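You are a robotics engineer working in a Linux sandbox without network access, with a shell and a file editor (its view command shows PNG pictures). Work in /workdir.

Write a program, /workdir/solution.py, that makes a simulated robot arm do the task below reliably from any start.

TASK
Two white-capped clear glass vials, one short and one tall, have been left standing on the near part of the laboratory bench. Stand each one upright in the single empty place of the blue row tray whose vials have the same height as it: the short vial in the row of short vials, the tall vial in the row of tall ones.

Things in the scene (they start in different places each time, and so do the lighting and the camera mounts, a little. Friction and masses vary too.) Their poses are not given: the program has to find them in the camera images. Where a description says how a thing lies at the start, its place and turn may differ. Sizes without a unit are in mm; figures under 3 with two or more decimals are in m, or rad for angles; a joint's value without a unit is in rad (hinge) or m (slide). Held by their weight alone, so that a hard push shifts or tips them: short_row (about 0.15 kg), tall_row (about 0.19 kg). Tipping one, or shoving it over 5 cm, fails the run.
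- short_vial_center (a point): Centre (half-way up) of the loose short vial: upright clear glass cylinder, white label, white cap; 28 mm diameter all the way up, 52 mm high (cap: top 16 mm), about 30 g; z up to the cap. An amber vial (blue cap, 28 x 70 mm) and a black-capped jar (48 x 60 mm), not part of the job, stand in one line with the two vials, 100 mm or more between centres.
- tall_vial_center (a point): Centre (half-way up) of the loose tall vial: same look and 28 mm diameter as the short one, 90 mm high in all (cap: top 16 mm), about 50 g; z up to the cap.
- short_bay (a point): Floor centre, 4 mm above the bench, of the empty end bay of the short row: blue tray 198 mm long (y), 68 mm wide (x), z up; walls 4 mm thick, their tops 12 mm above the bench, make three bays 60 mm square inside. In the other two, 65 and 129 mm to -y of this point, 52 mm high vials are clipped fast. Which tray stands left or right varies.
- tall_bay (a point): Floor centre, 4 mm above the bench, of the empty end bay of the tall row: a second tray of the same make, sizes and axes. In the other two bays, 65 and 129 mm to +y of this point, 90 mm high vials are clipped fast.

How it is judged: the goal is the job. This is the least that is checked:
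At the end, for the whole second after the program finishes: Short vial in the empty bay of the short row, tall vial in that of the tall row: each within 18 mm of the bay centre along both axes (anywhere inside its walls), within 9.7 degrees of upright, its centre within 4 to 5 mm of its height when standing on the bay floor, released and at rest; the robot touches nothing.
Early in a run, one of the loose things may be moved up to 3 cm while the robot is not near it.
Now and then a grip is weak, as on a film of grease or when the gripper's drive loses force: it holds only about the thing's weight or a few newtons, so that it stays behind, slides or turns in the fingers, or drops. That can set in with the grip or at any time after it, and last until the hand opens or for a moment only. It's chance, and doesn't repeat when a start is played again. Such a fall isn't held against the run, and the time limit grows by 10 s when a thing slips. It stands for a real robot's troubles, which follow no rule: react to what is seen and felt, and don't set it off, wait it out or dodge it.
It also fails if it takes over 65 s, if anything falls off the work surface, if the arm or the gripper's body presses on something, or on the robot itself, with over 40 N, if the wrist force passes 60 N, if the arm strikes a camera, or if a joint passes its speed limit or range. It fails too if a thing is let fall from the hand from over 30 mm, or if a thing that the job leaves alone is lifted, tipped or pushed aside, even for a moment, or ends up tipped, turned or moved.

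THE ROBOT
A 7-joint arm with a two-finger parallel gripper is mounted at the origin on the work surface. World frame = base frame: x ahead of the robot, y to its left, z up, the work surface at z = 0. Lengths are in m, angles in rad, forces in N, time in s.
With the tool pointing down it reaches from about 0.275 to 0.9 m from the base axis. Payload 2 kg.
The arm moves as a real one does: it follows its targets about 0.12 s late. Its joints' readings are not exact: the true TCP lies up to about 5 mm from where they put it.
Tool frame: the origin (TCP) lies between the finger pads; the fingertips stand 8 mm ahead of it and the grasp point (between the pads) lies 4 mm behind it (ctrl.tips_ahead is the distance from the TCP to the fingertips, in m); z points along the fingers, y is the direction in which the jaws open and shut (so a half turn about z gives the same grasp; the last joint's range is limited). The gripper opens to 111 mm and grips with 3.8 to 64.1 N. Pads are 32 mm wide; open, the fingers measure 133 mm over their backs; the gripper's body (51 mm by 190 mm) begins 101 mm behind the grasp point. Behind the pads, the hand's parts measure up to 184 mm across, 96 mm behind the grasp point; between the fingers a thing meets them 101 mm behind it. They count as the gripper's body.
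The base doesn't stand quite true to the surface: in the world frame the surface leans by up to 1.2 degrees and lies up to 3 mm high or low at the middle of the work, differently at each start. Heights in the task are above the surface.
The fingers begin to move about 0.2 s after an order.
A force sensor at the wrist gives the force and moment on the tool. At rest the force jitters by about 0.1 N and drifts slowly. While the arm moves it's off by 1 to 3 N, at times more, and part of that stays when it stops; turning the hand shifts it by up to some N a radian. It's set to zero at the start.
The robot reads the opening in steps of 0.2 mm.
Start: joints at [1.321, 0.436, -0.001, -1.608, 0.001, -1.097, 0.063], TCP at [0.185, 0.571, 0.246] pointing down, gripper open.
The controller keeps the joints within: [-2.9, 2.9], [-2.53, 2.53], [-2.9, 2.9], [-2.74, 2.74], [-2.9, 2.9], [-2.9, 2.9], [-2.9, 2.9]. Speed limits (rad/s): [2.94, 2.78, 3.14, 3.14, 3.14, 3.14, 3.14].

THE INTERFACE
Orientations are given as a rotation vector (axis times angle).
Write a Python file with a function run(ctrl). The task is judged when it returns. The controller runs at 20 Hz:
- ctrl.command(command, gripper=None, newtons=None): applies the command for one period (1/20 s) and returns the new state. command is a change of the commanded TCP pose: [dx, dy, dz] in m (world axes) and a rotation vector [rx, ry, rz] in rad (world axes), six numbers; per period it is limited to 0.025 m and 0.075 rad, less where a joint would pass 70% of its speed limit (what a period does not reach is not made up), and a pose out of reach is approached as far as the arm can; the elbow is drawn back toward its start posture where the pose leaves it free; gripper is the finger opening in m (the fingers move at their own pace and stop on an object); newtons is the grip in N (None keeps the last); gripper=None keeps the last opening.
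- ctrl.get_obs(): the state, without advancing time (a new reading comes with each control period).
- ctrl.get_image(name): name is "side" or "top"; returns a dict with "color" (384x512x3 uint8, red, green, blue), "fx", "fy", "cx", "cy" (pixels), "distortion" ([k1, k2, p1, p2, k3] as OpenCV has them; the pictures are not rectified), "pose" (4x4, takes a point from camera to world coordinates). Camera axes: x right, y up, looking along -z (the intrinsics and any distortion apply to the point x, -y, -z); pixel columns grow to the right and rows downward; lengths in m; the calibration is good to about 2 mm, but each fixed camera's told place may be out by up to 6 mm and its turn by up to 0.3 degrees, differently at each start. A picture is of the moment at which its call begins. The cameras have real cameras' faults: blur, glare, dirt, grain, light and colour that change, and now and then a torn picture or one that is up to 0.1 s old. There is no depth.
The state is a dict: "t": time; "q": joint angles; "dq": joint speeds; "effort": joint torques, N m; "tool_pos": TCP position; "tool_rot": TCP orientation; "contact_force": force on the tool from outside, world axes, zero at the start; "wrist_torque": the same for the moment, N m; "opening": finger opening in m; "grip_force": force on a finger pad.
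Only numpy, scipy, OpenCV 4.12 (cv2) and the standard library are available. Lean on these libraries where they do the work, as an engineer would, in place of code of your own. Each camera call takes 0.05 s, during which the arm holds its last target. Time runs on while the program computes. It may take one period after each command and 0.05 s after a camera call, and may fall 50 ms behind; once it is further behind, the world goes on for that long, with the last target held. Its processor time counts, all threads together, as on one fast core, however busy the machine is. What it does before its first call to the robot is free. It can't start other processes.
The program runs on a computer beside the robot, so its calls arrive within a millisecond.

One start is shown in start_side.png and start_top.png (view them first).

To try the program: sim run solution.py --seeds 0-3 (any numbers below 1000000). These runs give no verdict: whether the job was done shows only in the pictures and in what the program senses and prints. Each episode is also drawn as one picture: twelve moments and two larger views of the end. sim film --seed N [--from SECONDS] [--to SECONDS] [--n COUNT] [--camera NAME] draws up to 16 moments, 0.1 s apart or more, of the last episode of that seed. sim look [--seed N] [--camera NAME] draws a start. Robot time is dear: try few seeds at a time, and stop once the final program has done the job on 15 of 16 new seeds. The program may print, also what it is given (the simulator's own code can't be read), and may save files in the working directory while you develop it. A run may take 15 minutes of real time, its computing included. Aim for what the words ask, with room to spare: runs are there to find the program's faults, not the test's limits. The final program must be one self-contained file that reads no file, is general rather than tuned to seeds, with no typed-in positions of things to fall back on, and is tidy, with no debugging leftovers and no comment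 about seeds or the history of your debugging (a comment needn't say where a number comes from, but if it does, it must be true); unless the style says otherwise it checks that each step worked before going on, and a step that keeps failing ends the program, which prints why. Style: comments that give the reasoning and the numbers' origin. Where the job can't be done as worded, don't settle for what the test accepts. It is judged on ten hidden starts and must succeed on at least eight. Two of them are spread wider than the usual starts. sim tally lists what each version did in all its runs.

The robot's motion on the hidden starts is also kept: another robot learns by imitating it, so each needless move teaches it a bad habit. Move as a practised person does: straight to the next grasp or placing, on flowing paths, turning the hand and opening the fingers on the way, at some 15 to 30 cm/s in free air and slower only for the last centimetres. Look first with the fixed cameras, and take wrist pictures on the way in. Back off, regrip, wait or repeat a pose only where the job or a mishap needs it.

View /workdir/start_side.png

View /workdir/start_top.png

```bash
cd /workdir; ls -la; sim --help; nproc; python3 -c "import cv2,scipy,numpy;print(cv2.__version__,scipy.__version__,numpy.__version__)"
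```

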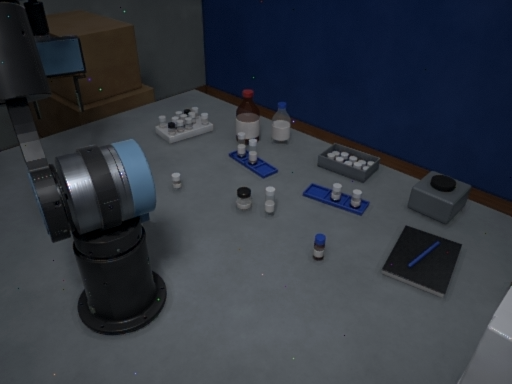

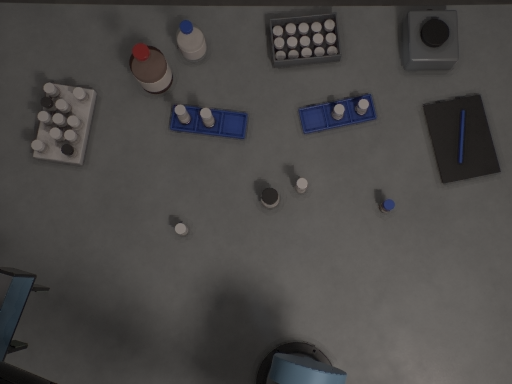

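```text
total 384
drwxr-xr-x  3 agent agent   4096 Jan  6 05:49 .
drwxr-xr-x 23 root  root    4096 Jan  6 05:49 ..
drwxr-xr-x  2 agent agent   4096 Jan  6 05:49 pics
-rw-r--r--  1 agent agent 201881 Jan  1  1970 start_side.png
-rw-r--r--  1 agent agent 173198 Jan  1  1970 start_top.png
usage: sim [-h] {run,look,film,tally} ...

positional arguments:
  {run,look,film,tally}

options:
  -h, --help            show this help message and exit
4
4.12.0 1.16.1 2.3.5
```

```bash
cd /workdir; sim run --help; sim look --help; sim film --help; mkdir -p data; cat > probe.py <<'E'
import numpy as np, pickle, time, os
def run(ctrl):
    print([a for a in dir(ctrl) if not a.startswith('_')], ctrl.tips_ahead)
    o=ctrl.get_obs(); print(o)
    d={'obs':o,'top':[],'side':[]}
    for i in range(4):
        for n in ('top','side'):
            d[n].append(ctrl.get_image(n))
    for n in ('top','side'):
        print({k:v for k,v in d[n][0].items() if k!='color'})
    k=len(os.listdir('/workdir/data'))
    pickle.dump(d,open('/workdir/data/p_%d.pkl'%time.time_ns(),'wb'))
E
sim run probe.py --seeds 0-1; ls data pics
```

```text
usage: sim run [-h] [--seeds SEEDS] [--film] program

positional arguments:
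  program

options:
  -h, --help     show this help message and exit
  --seeds SEEDS
  --film
usage: sim look [-h] [--seed SEED] [--camera CAMERA]

options:
  -h, --help       show this help message and exit
  --seed SEED
  --camera CAMERA
usage: sim film [-h] [--seed SEED] [--from START] [--to STOP] [--n N]
                [--camera CAMERA]

options:
  -h, --help       show this help message and exit
  --seed SEED
  --from START
  --to STOP
  --n N
  --camera CAMERA
seed 0: ran (1.7 s)
  peaks (forces smoothed over 0.04 s; joint_speed as a share of its limit): {'wrist_N': 0.04, 'joint_speed': 0.0}
  printed:
    ['MotionError', 'command', 'get_image', 'get_obs', 'tips_ahead'] 0.008
    {'t': 0.0, 'q': array([ 1.32139591e+00,  4.36978352e-01, -1.12072012e-03, -1.60822696e+00,
            7.22401841e-04, -1.09711216e+00,  6.30091556e-02]), 'dq': array([-0.00280305, -0.00100292, -0.00226031, -0.00049743,  0.00142587,
            0.00533838,  0.0002469 ]), 'effort': array([-4.80143943e-02, -3.96540535e+01, -2.15210540e+00,  1.51098588e+01,
           -7.01640719e-01, -3.85152117e-02,  9.22608528e-03]), 'tool_pos': array([0.18507984, 0.57069085, 0.24604627]), 'tool_rot': array([ 2.54095947e+00,  1.84690010e+00, -1.04514288e-03]), 'contact_force': array([0., 0., 0.]), 'wrist_torque': array([-0.00172556, -0.00111616, -0.00259552]), 'grip_force': 0.0, 'opening': 0.111241}
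    {'fx': 608.48, 'fy': 608.48, 'cx': 278.21999999999997, 'cy': 183.02, 'distortion': array([0.0874, 0.    , 0.    , 0.    , 0.    ]), 'pose': array([[-0.00730222,  0.98380148, -0.1791126 ,  0.24372196],
           [-0.99991976, -0.00903788, -0.0088762 ,  0.02268367],
           [-0.01035121,  0.17903341,  0.98378854,  1.58738966],
           [ 0.        ,  0.        ,  0.        ,  1.        ]])}
    {'fx': 428.408, 'fy': 428.408, 'cx': 255.5, 'cy': 191.5, 'distortion': array([0., 0., 0., 0., 0.]), 'pose': array([[ 6.76227884e-01,  3.92369347e-01, -6.23507934e-01,
            -2.83516931e-01],
           [-7.36691875e-01,  3.59057064e-01, -5.73029760e-01,
            -7.04525548e-01],
           [-9.64384549e-04,  8.46831931e-01,  5.31859709e-01,
             7.47612759e-01],
           [ 0.00000000e+00,  0.00000000e+00,  0.00000000e+00,
             1.00000000e+00]])}
seed 1: ran (1.7 s)
  peaks (forces smoothed over 0.04 s; joint_speed as a share of its limit): {'wrist_N': 0.02, 'joint_speed': 0.0}
  printed:
    ['MotionError', 'command', 'get_image', 'get_obs', 'tips_ahead'] 0.008
    {'t': 0.0, 'q': array([ 1.32141861e+00,  4.36301527e-01, -1.12498980e-03, -1.60823435e+00,
            7.35685902e-04, -1.09712223e+00,  6.29974375e-02]), 'dq': array([-2.28245132e-03, -5.90464070e-05,  3.15402311e-03,  2.36586995e-03,
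            1.89855085e-03,  2.35722479e-03,  1.29546939e-03]), 'effort': array([-6.88435902e-01, -4.45705966e+01, -2.28677197e+00,  1.52900684e+01,
           -7.33891821e-01,  1.21675002e-02,  9.01890661e-03]), 'tool_pos': array([0.18507345, 0.57072767, 0.24644838]), 'tool_rot': array([-2.54112772e+00, -1.84707006e+00,  2.58398025e-04]), 'contact_force': array([0., 0., 0.]), 'wrist_torque': array([ 0.00256128, -0.0058601 ,  0.00173377]), 'grip_force': 0.0, 'opening': 0.111241}
    {'fx': 608.48, 'fy': 608.48, 'cx': 278.21999999999997, 'cy': 183.02, 'distortion': array([0.0874, 0.    , 0.    , 0.    , 0.    ]), 'pose': array([[-2.02498273e-02,  9.85574239e-01, -1.68027866e-01,
             2.51430378e-01],
           [-9.99790409e-01, -2.04683274e-02,  4.31636316e-04,
             5.23723808e-02],
           [-3.01383975e-03,  1.68001389e-01,  9.85782151e-01,
             1.61095996e+00],
           [ 0.00000000e+00,  0.00000000e+00,  0.00000000e+00,
             1.00000000e+00]])}
    {'fx': 428.408, 'fy': 428.408, 'cx': 255.5, 'cy': 191.5, 'distortion': array([0., 0., 0., 0., 0.]), 'pose': array([[ 0.66101232,  0.43659934, -0.61028168, -0.27172024],
           [-0.749695  ,  0.34963819, -0.56188125, -0.68064169],
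           [-0.0319392 ,  0.82893556,  0.55843149,  0.7822758 ],
           [ 0.        ,  0.        ,  0.        ,  1.        ]])}
2 run
data:
p_1799214623015666466.pkl
p_1799214623157899081.pkl

pics:
```

```bash
cd /workdir; cat > probe.py <<'E'
import numpy as np, pickle, time, os
def run(ctrl):
    o=ctrl.get_obs()
    d={'obs':o,'top':[],'side':[]}
    for i in range(4):
        for n in ('top','side'):
            d[n].append(ctrl.get_image(n))
    pickle.dump(d,open('/workdir/data/p_%d.pkl'%time.time_ns(),'wb'))
E
sim run probe.py --seeds 2-15 | grep -c ran; sim look --seed 3; ls pics; cat > m.py <<'E'
import pickle,glob,cv2,numpy as np
F=sorted(glob.glob('data/p_*.pkl'))
D=[pickle.load(open(f,'rb')) for f in F]
for n in('top','side'):
  for k in range(2):
    ims=[d[n][0]['color'][:,:,::-1] for d in D[k*8:k*8+8]]+[D[0][n][3]['color'][:,:,::-1]]
    cv2.imwrite(f'pics/m_{n}{k}.png',np.vstack([np.hstack(ims[i*3:i*3+3]) for i in range(3)]))
E
python3 m.py
```

View /workdir/pics/m_top0.png

View /workdir/pics/m_side0.png

```text
14
picture: /workdir/pics/look_1.png
look_1.png
```

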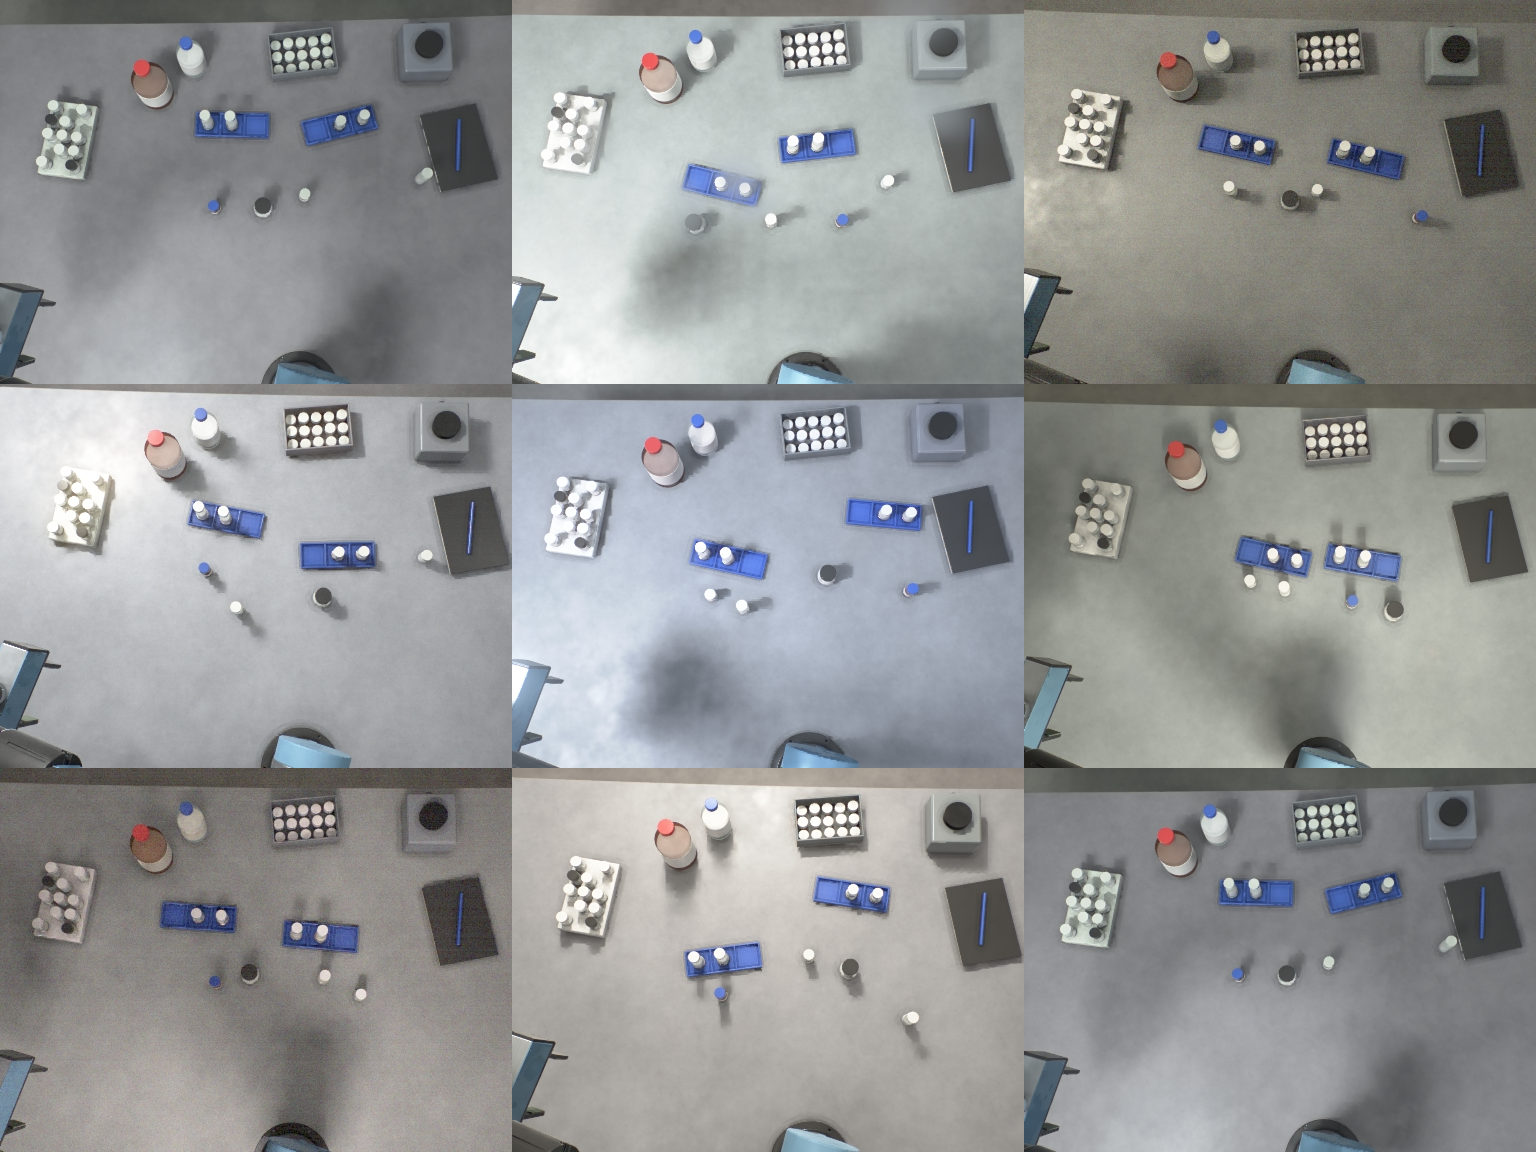

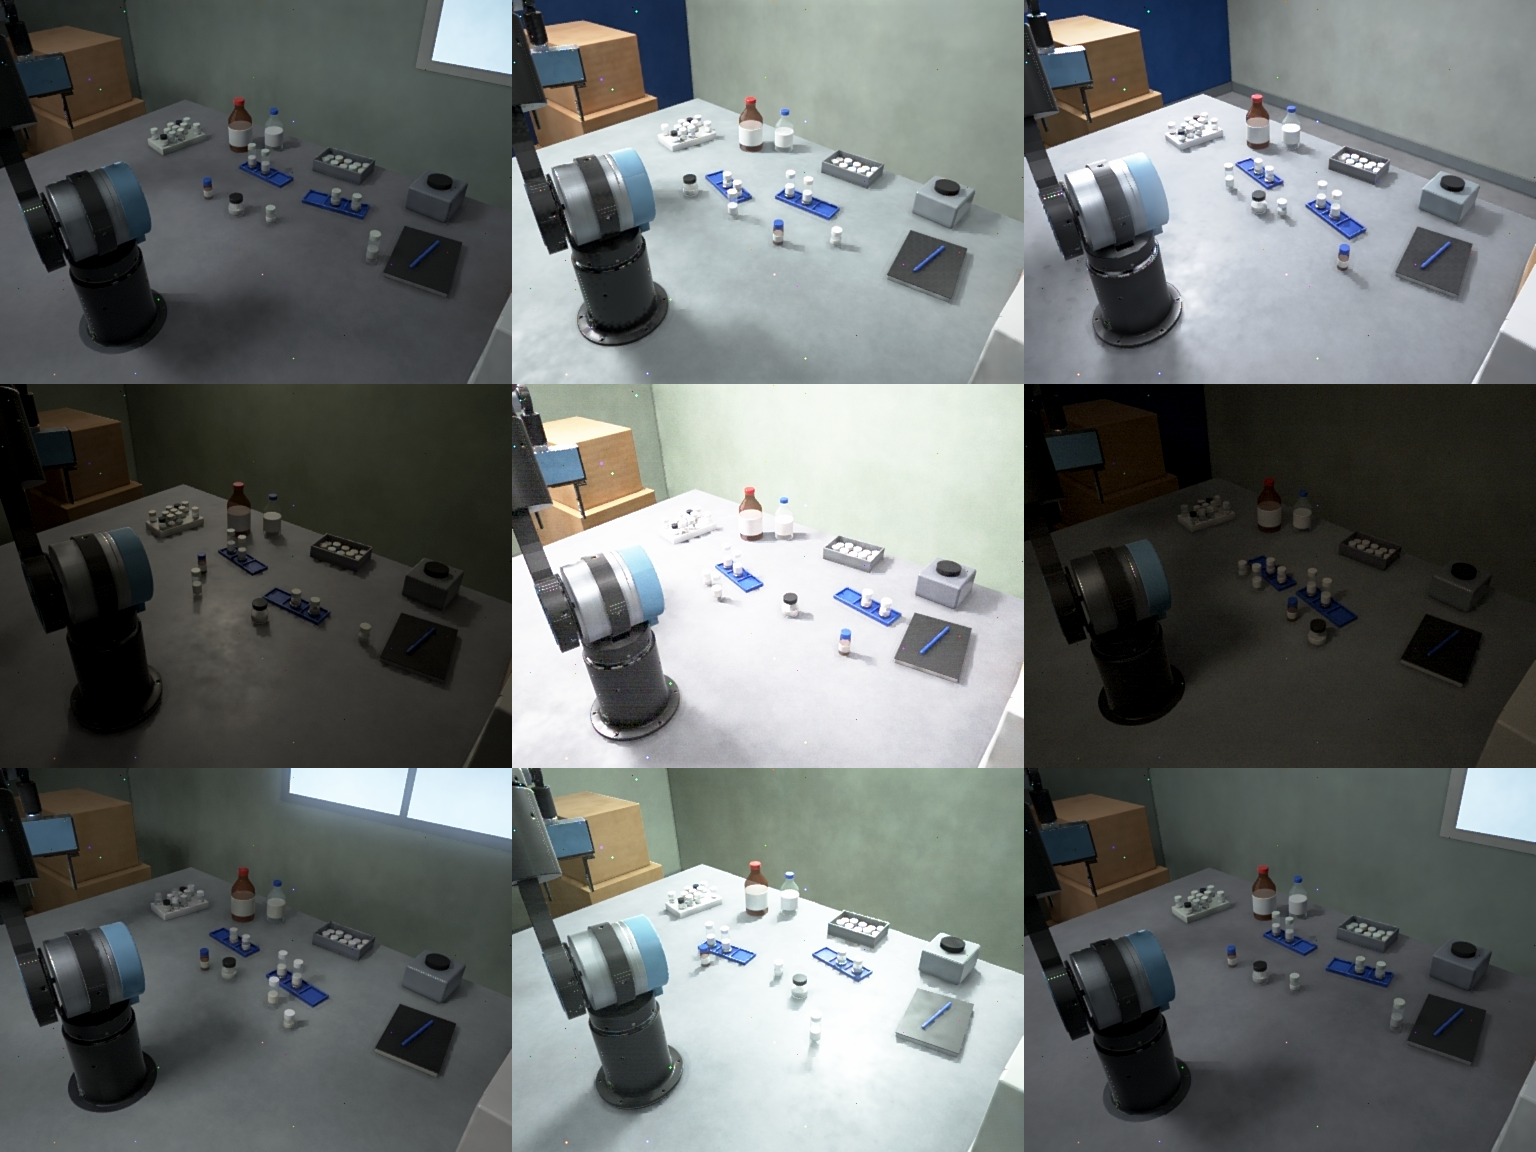

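View /workdir/pics/m_top1.png

View /workdir/pics/m_side1.png

```bash
cd /workdir; cat > m2.py <<'E'
import pickle,glob,cv2,numpy as np
F=sorted(glob.glob('data/p_*.pkl'))
D=[pickle.load(open(f,'rb')) for f in F]
rows=[]
for i in (0,1,4):
    t=np.mean([x['color'] for x in D[i]['top']],0)[90:250,160:450,::-1]
    s=np.mean([x['color'] for x in D[i]['side']],0)[125:285,160:400,::-1]
    rows.append(cv2.resize(np.hstack([t,s]).astype(np.uint8),None,fx=3,fy=3,interpolation=cv2.INTER_CUBIC))
cv2.imwrite('pics/z.png',np.vstack(rows))
for d in D:
  print([ (round(float(x['color'].mean()),1)) for x in d['top']+d['side']], d['top'][0]['pose'][:3,3].round(3), d['side'][0]['pose'][:3,3].round(3), d['top'][0]['fx'],d['side'][0]['fx'])
E
python3 m2.py
```

View /workdir/pics/z.png

View /workdir/pics/look_1.png

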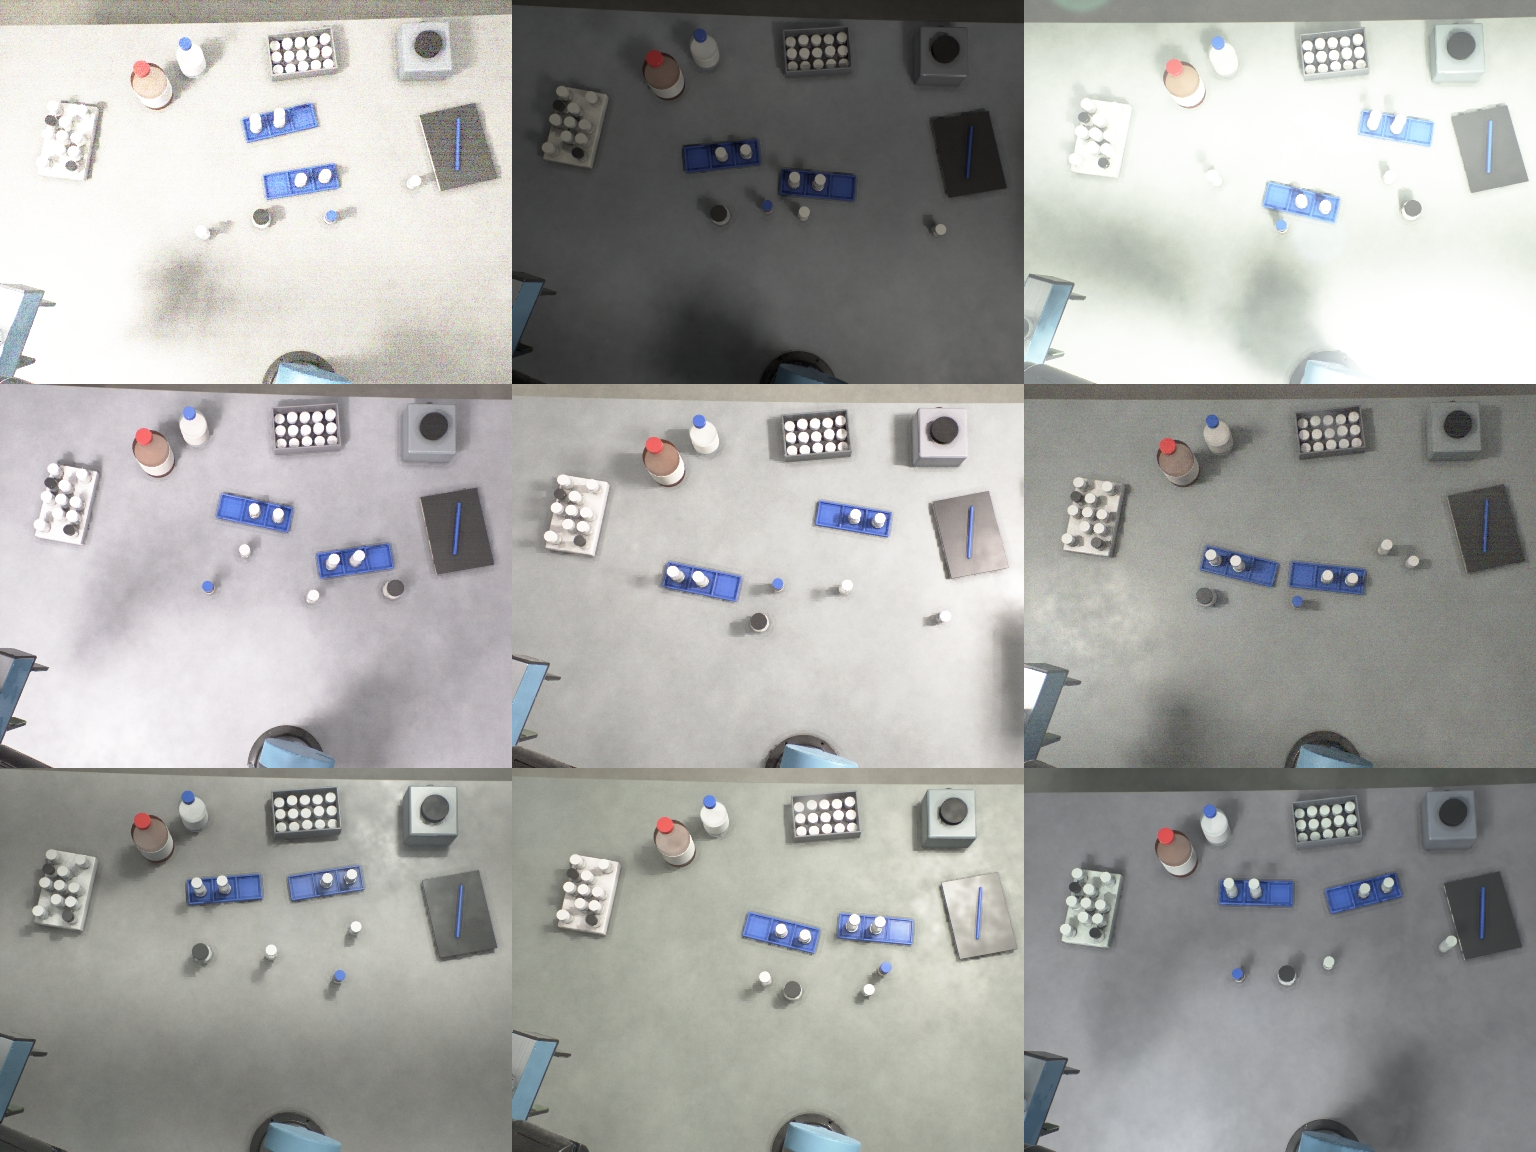

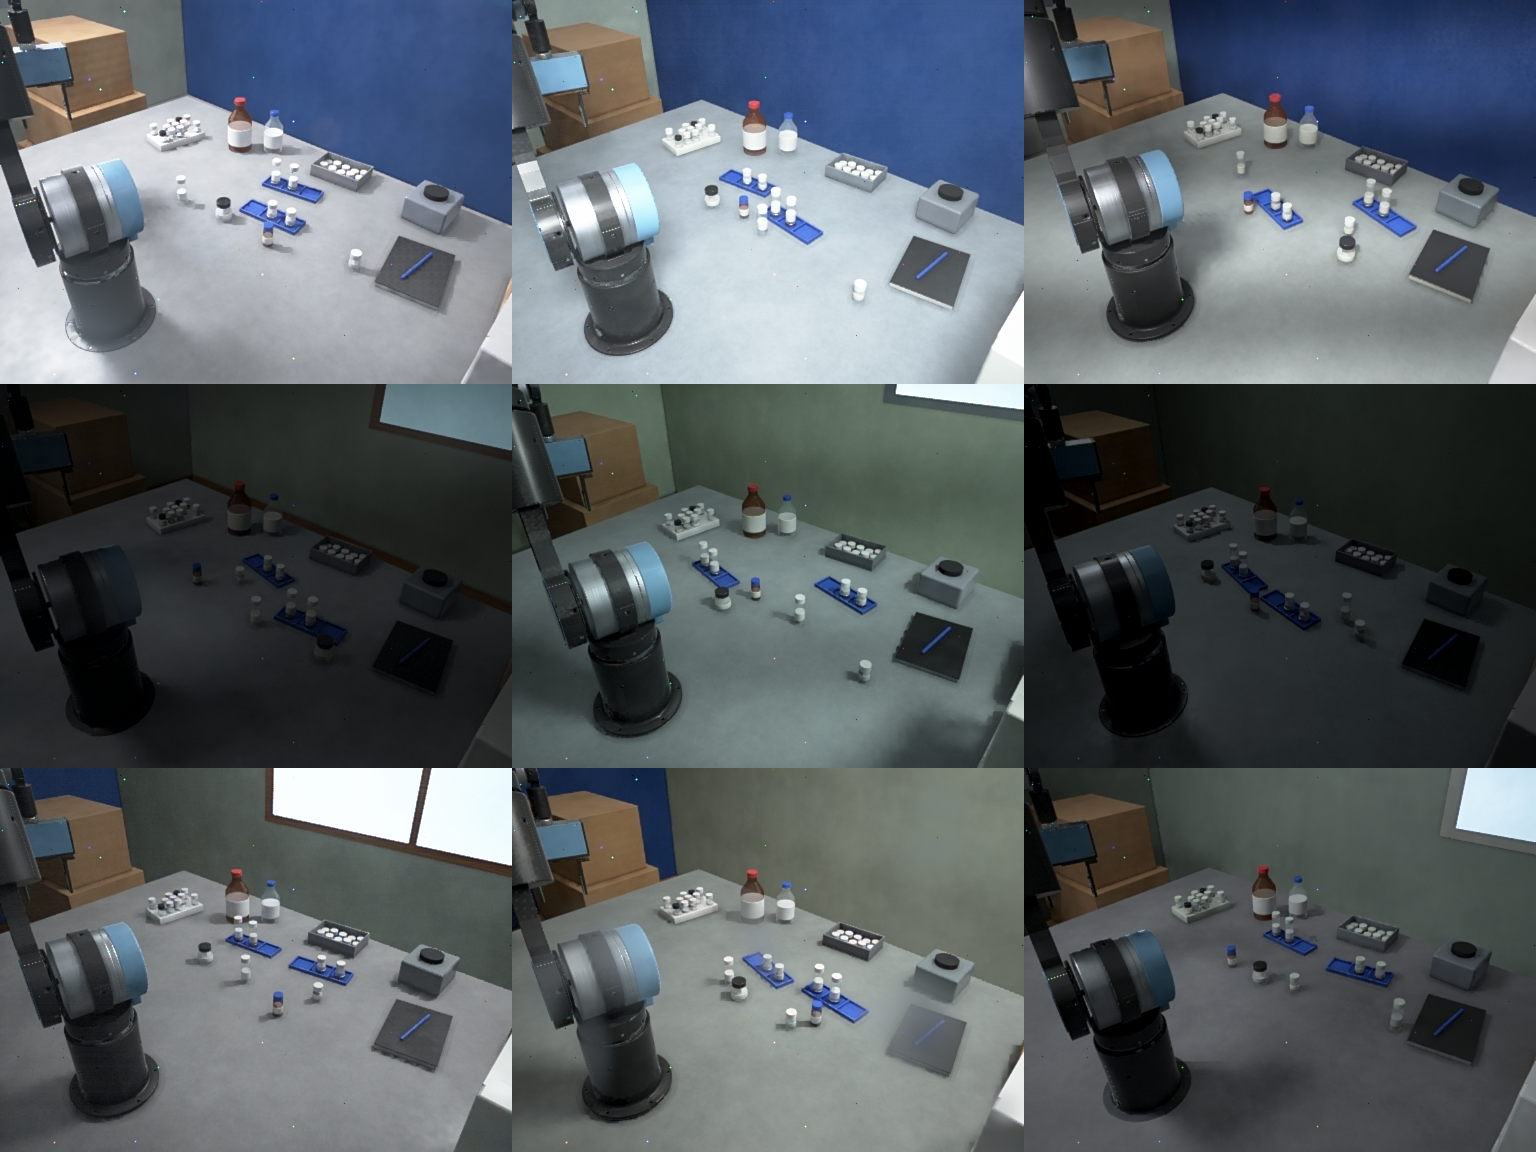

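```text
[127.0, 130.0, 128.6, 129.7, 71.8, 70.0, 70.4, 72.2] [0.251 0.052 1.611] [-0.272 -0.681  0.782] 608.48 428.408
[177.8, 177.8, 177.8, 177.8, 149.3, 149.3, 150.3, 149.3] [0.244 0.023 1.587] [-0.284 -0.705  0.748] 608.48 428.408
[121.9, 121.4, 122.4, 123.7, 143.3, 145.5, 145.5, 148.7] [0.23  0.045 1.612] [-0.29  -0.689  0.777] 608.48 428.408
[173.7, 177.5, 175.5, 176.3, 39.9, 39.0, 41.1, 39.5] [0.218 0.042 1.604] [-0.319 -0.677  0.731] 608.48 428.408
[168.9, 169.3, 169.8, 169.8, 203.4, 200.5, 199.6, 200.0] [0.237 0.034 1.596] [-0.302 -0.697  0.759] 608.48 428.408
[141.8, 142.8, 148.0, 143.0, 27.7, 28.2, 28.6, 29.0] [0.246 0.044 1.614] [-0.26  -0.707  0.798] 608.48 428.408
[127.3, 128.5, 127.8, 128.2, 83.6, 84.8, 85.7, 83.7] [0.286 0.03  1.604] [-0.273 -0.697  0.778] 608.48 428.408
[168.6, 168.6, 168.4, 168.3, 168.7, 169.0, 169.7, 170.5] [0.209 0.016 1.588] [-0.309 -0.712  0.754] 608.48 428.408
[222.7, 224.3, 222.8, 222.8, 137.5, 135.1, 135.4, 135.2] [0.258 0.062 1.613] [-0.26  -0.674  0.791] 608.48 428.408
[70.8, 67.3, 68.7, 69.4, 148.4, 149.6, 147.9, 148.4] [0.267 0.062 1.604] [-0.265 -0.692  0.799] 608.48 428.408
[226.4, 222.3, 224.9, 231.6, 107.9, 99.7, 101.4, 115.4] [0.22  0.053 1.611] [-0.283 -0.693  0.792] 608.48 428.408
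[191.1, 194.6, 191.6, 191.8, 32.3, 30.6, 30.3, 31.6] [0.285 0.031 1.62 ] [-0.258 -0.682  0.797] 608.48 428.408
[193.2, 190.4, 193.2, 193.2, 92.0, 90.0, 86.3, 85.7] [0.223 0.075 1.596] [-0.311 -0.671  0.784] 608.48 428.408
[135.9, 136.3, 136.3, 136.4, 27.1, 26.4, 26.4, 26.7] [0.279 0.039 1.615] [-0.287 -0.695  0.79 ] 608.48 428.408
[142.2, 145.0, 150.9, 148.2, 112.7, 111.9, 112.9, 113.0] [0.242 0.062 1.601] [-0.3   -0.694  0.769] 608.48 428.408
[170.4, 173.7, 171.8, 174.2, 112.5, 111.8, 112.1, 112.0] [0.227 0.03  1.608] [-0.292 -0.696  0.766] 608.48 428.408
```

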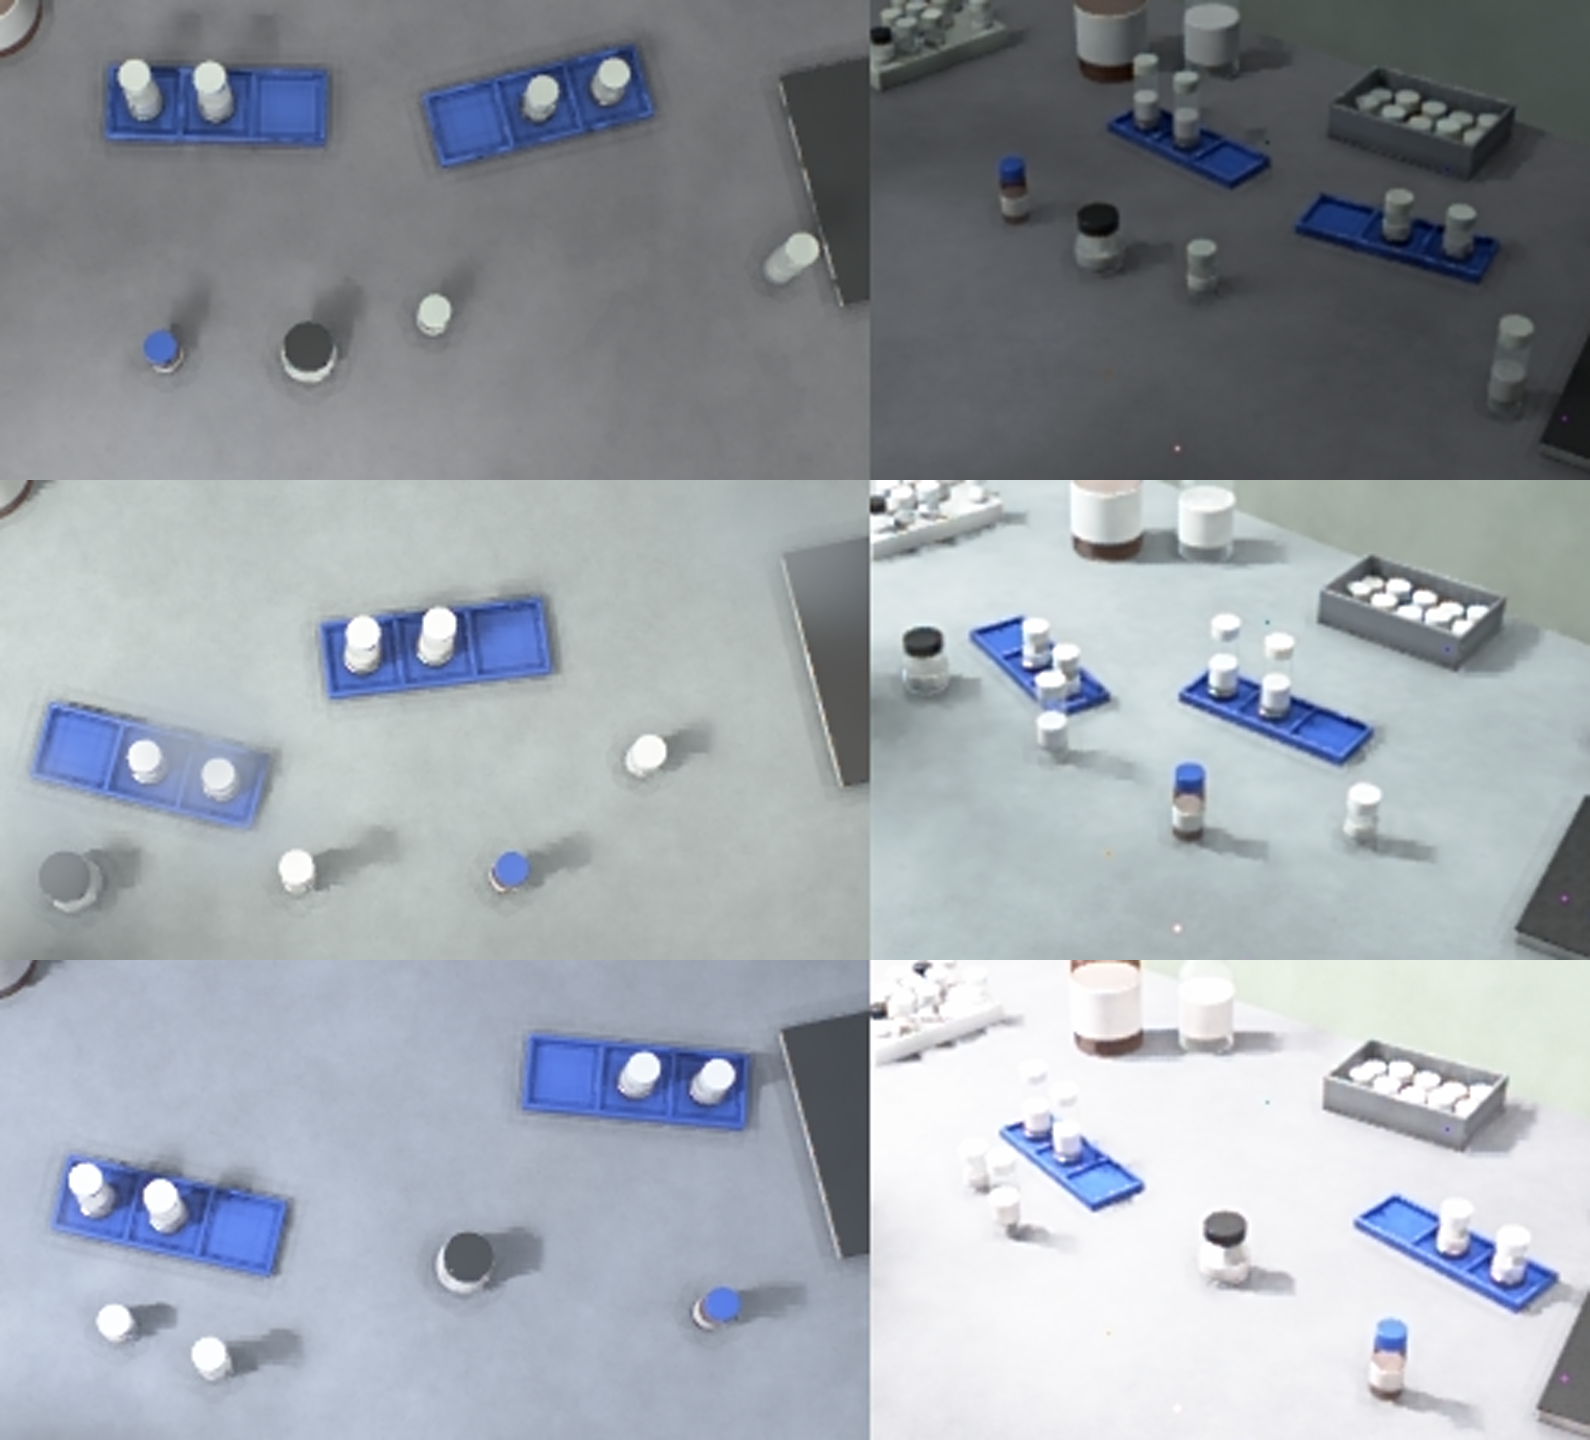

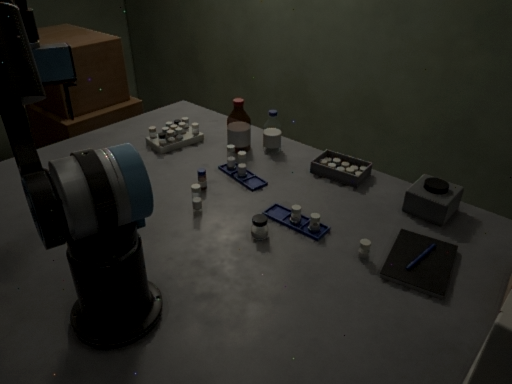

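```bash
cd /workdir; cat > m3.py <<'E'
import pickle,glob,cv2,numpy as np
from scipy.spatial.transform import Rotation as R
F=sorted(glob.glob('data/p_*.pkl'))
D=[pickle.load(open(f,'rb')) for f in F]
def proj(im,P):
    T=im['pose'];c=(np.asarray(P)-T[:3,3])@T[:3,:3]
    x=c[...,0]/-c[...,2];y=c[...,1]/c[...,2];f=1+im['distortion'][0]*(x*x+y*y)
    return np.stack([im['fx']*x*f+im['cx'],im['fy']*y*f+im['cy']],-1)
def back(im,uv,z):
    K=np.array([[im['fx'],0,im['cx']],[0,im['fy'],im['cy']],[0,0,1]])
    x,y=cv2.undistortPoints(np.array([[uv]],float),K,im['distortion'])[0,0]
    d=im['pose'][:3,:3]@[x,-y,-1];o=im['pose'][:3,3];return o+d*(z-o[2])/d[2]
if __name__=='__main__':
  for n in('top','side'):
    ts=[]
    for d in D:
        im=d[n][0];o=d['obs'];Rm=R.from_rotvec(o['tool_rot']).as_matrix()
        a=np.mean([x['color'] for x in d[n]],0).astype(np.float32)
        Y,Z=np.meshgrid(np.arange(-.11,.11,.0006),np.arange(-.16,.04,.0006))
        P=o['tool_pos']+Y[...,None]*Rm[:,1]+Z[...,None]*Rm[:,2]
        uv=proj(im,P).astype(np.float32)
        t=cv2.remap(a,uv[...,0],uv[...,1],cv2.INTER_CUBIC)
        t=np.clip(t/np.percentile(t,98)*255,0,255).astype(np.uint8)[:,:,::-1].copy()
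        for s in(-1,1): cv2.circle(t,(int((.11+s*.061)/.0006),int(.168/.0006)),2,(0,0,255),-1)
        ts.append(t)
    cv2.imwrite(f'pics/f_{n}.png',np.vstack([np.hstack(ts[i*4:i*4+4]) for i in range(4)]))
  for d in D:
    a=d['top'][0]['color'].astype(float);m=(a[...,0]>1.7*a[...,1])&(a[...,0]>40)
    k,l,s,c=cv2.connectedComponentsWithStats(m.astype(np.uint8));i=1+s[1:,4].argmax()
    print((back(d['top'][0],c[i],.17)*1000).round(1),s[i,4])
E
python3 m3.py
```

View /workdir/pics/f_top.png

View /workdir/pics/f_side.png

```text
[792.2 382.2 170. ] 227
[807.9 376.1 170. ] 227
[809.5 374.1 170. ] 223
[785.5 361.3 170. ] 29
[800.6 370.6 170. ] 211
[797.9 376.4 170. ] 232
[798.9 373.1 170. ] 257
[799.2 377.1 170. ] 150
[807.  369.8 170. ] 74
[798.9 368.7 170. ] 256
Traceback (most recent call last):
  File "/workdir/m3.py", line 29, in <module>
    k,l,s,c=cv2.connectedComponentsWithStats(m.astype(np.uint8));i=1+s[1:,4].argmax()
                                                                     ~~~~~~~~~~~~~~^^
ValueError: attempt to get argmax of an empty sequence
```

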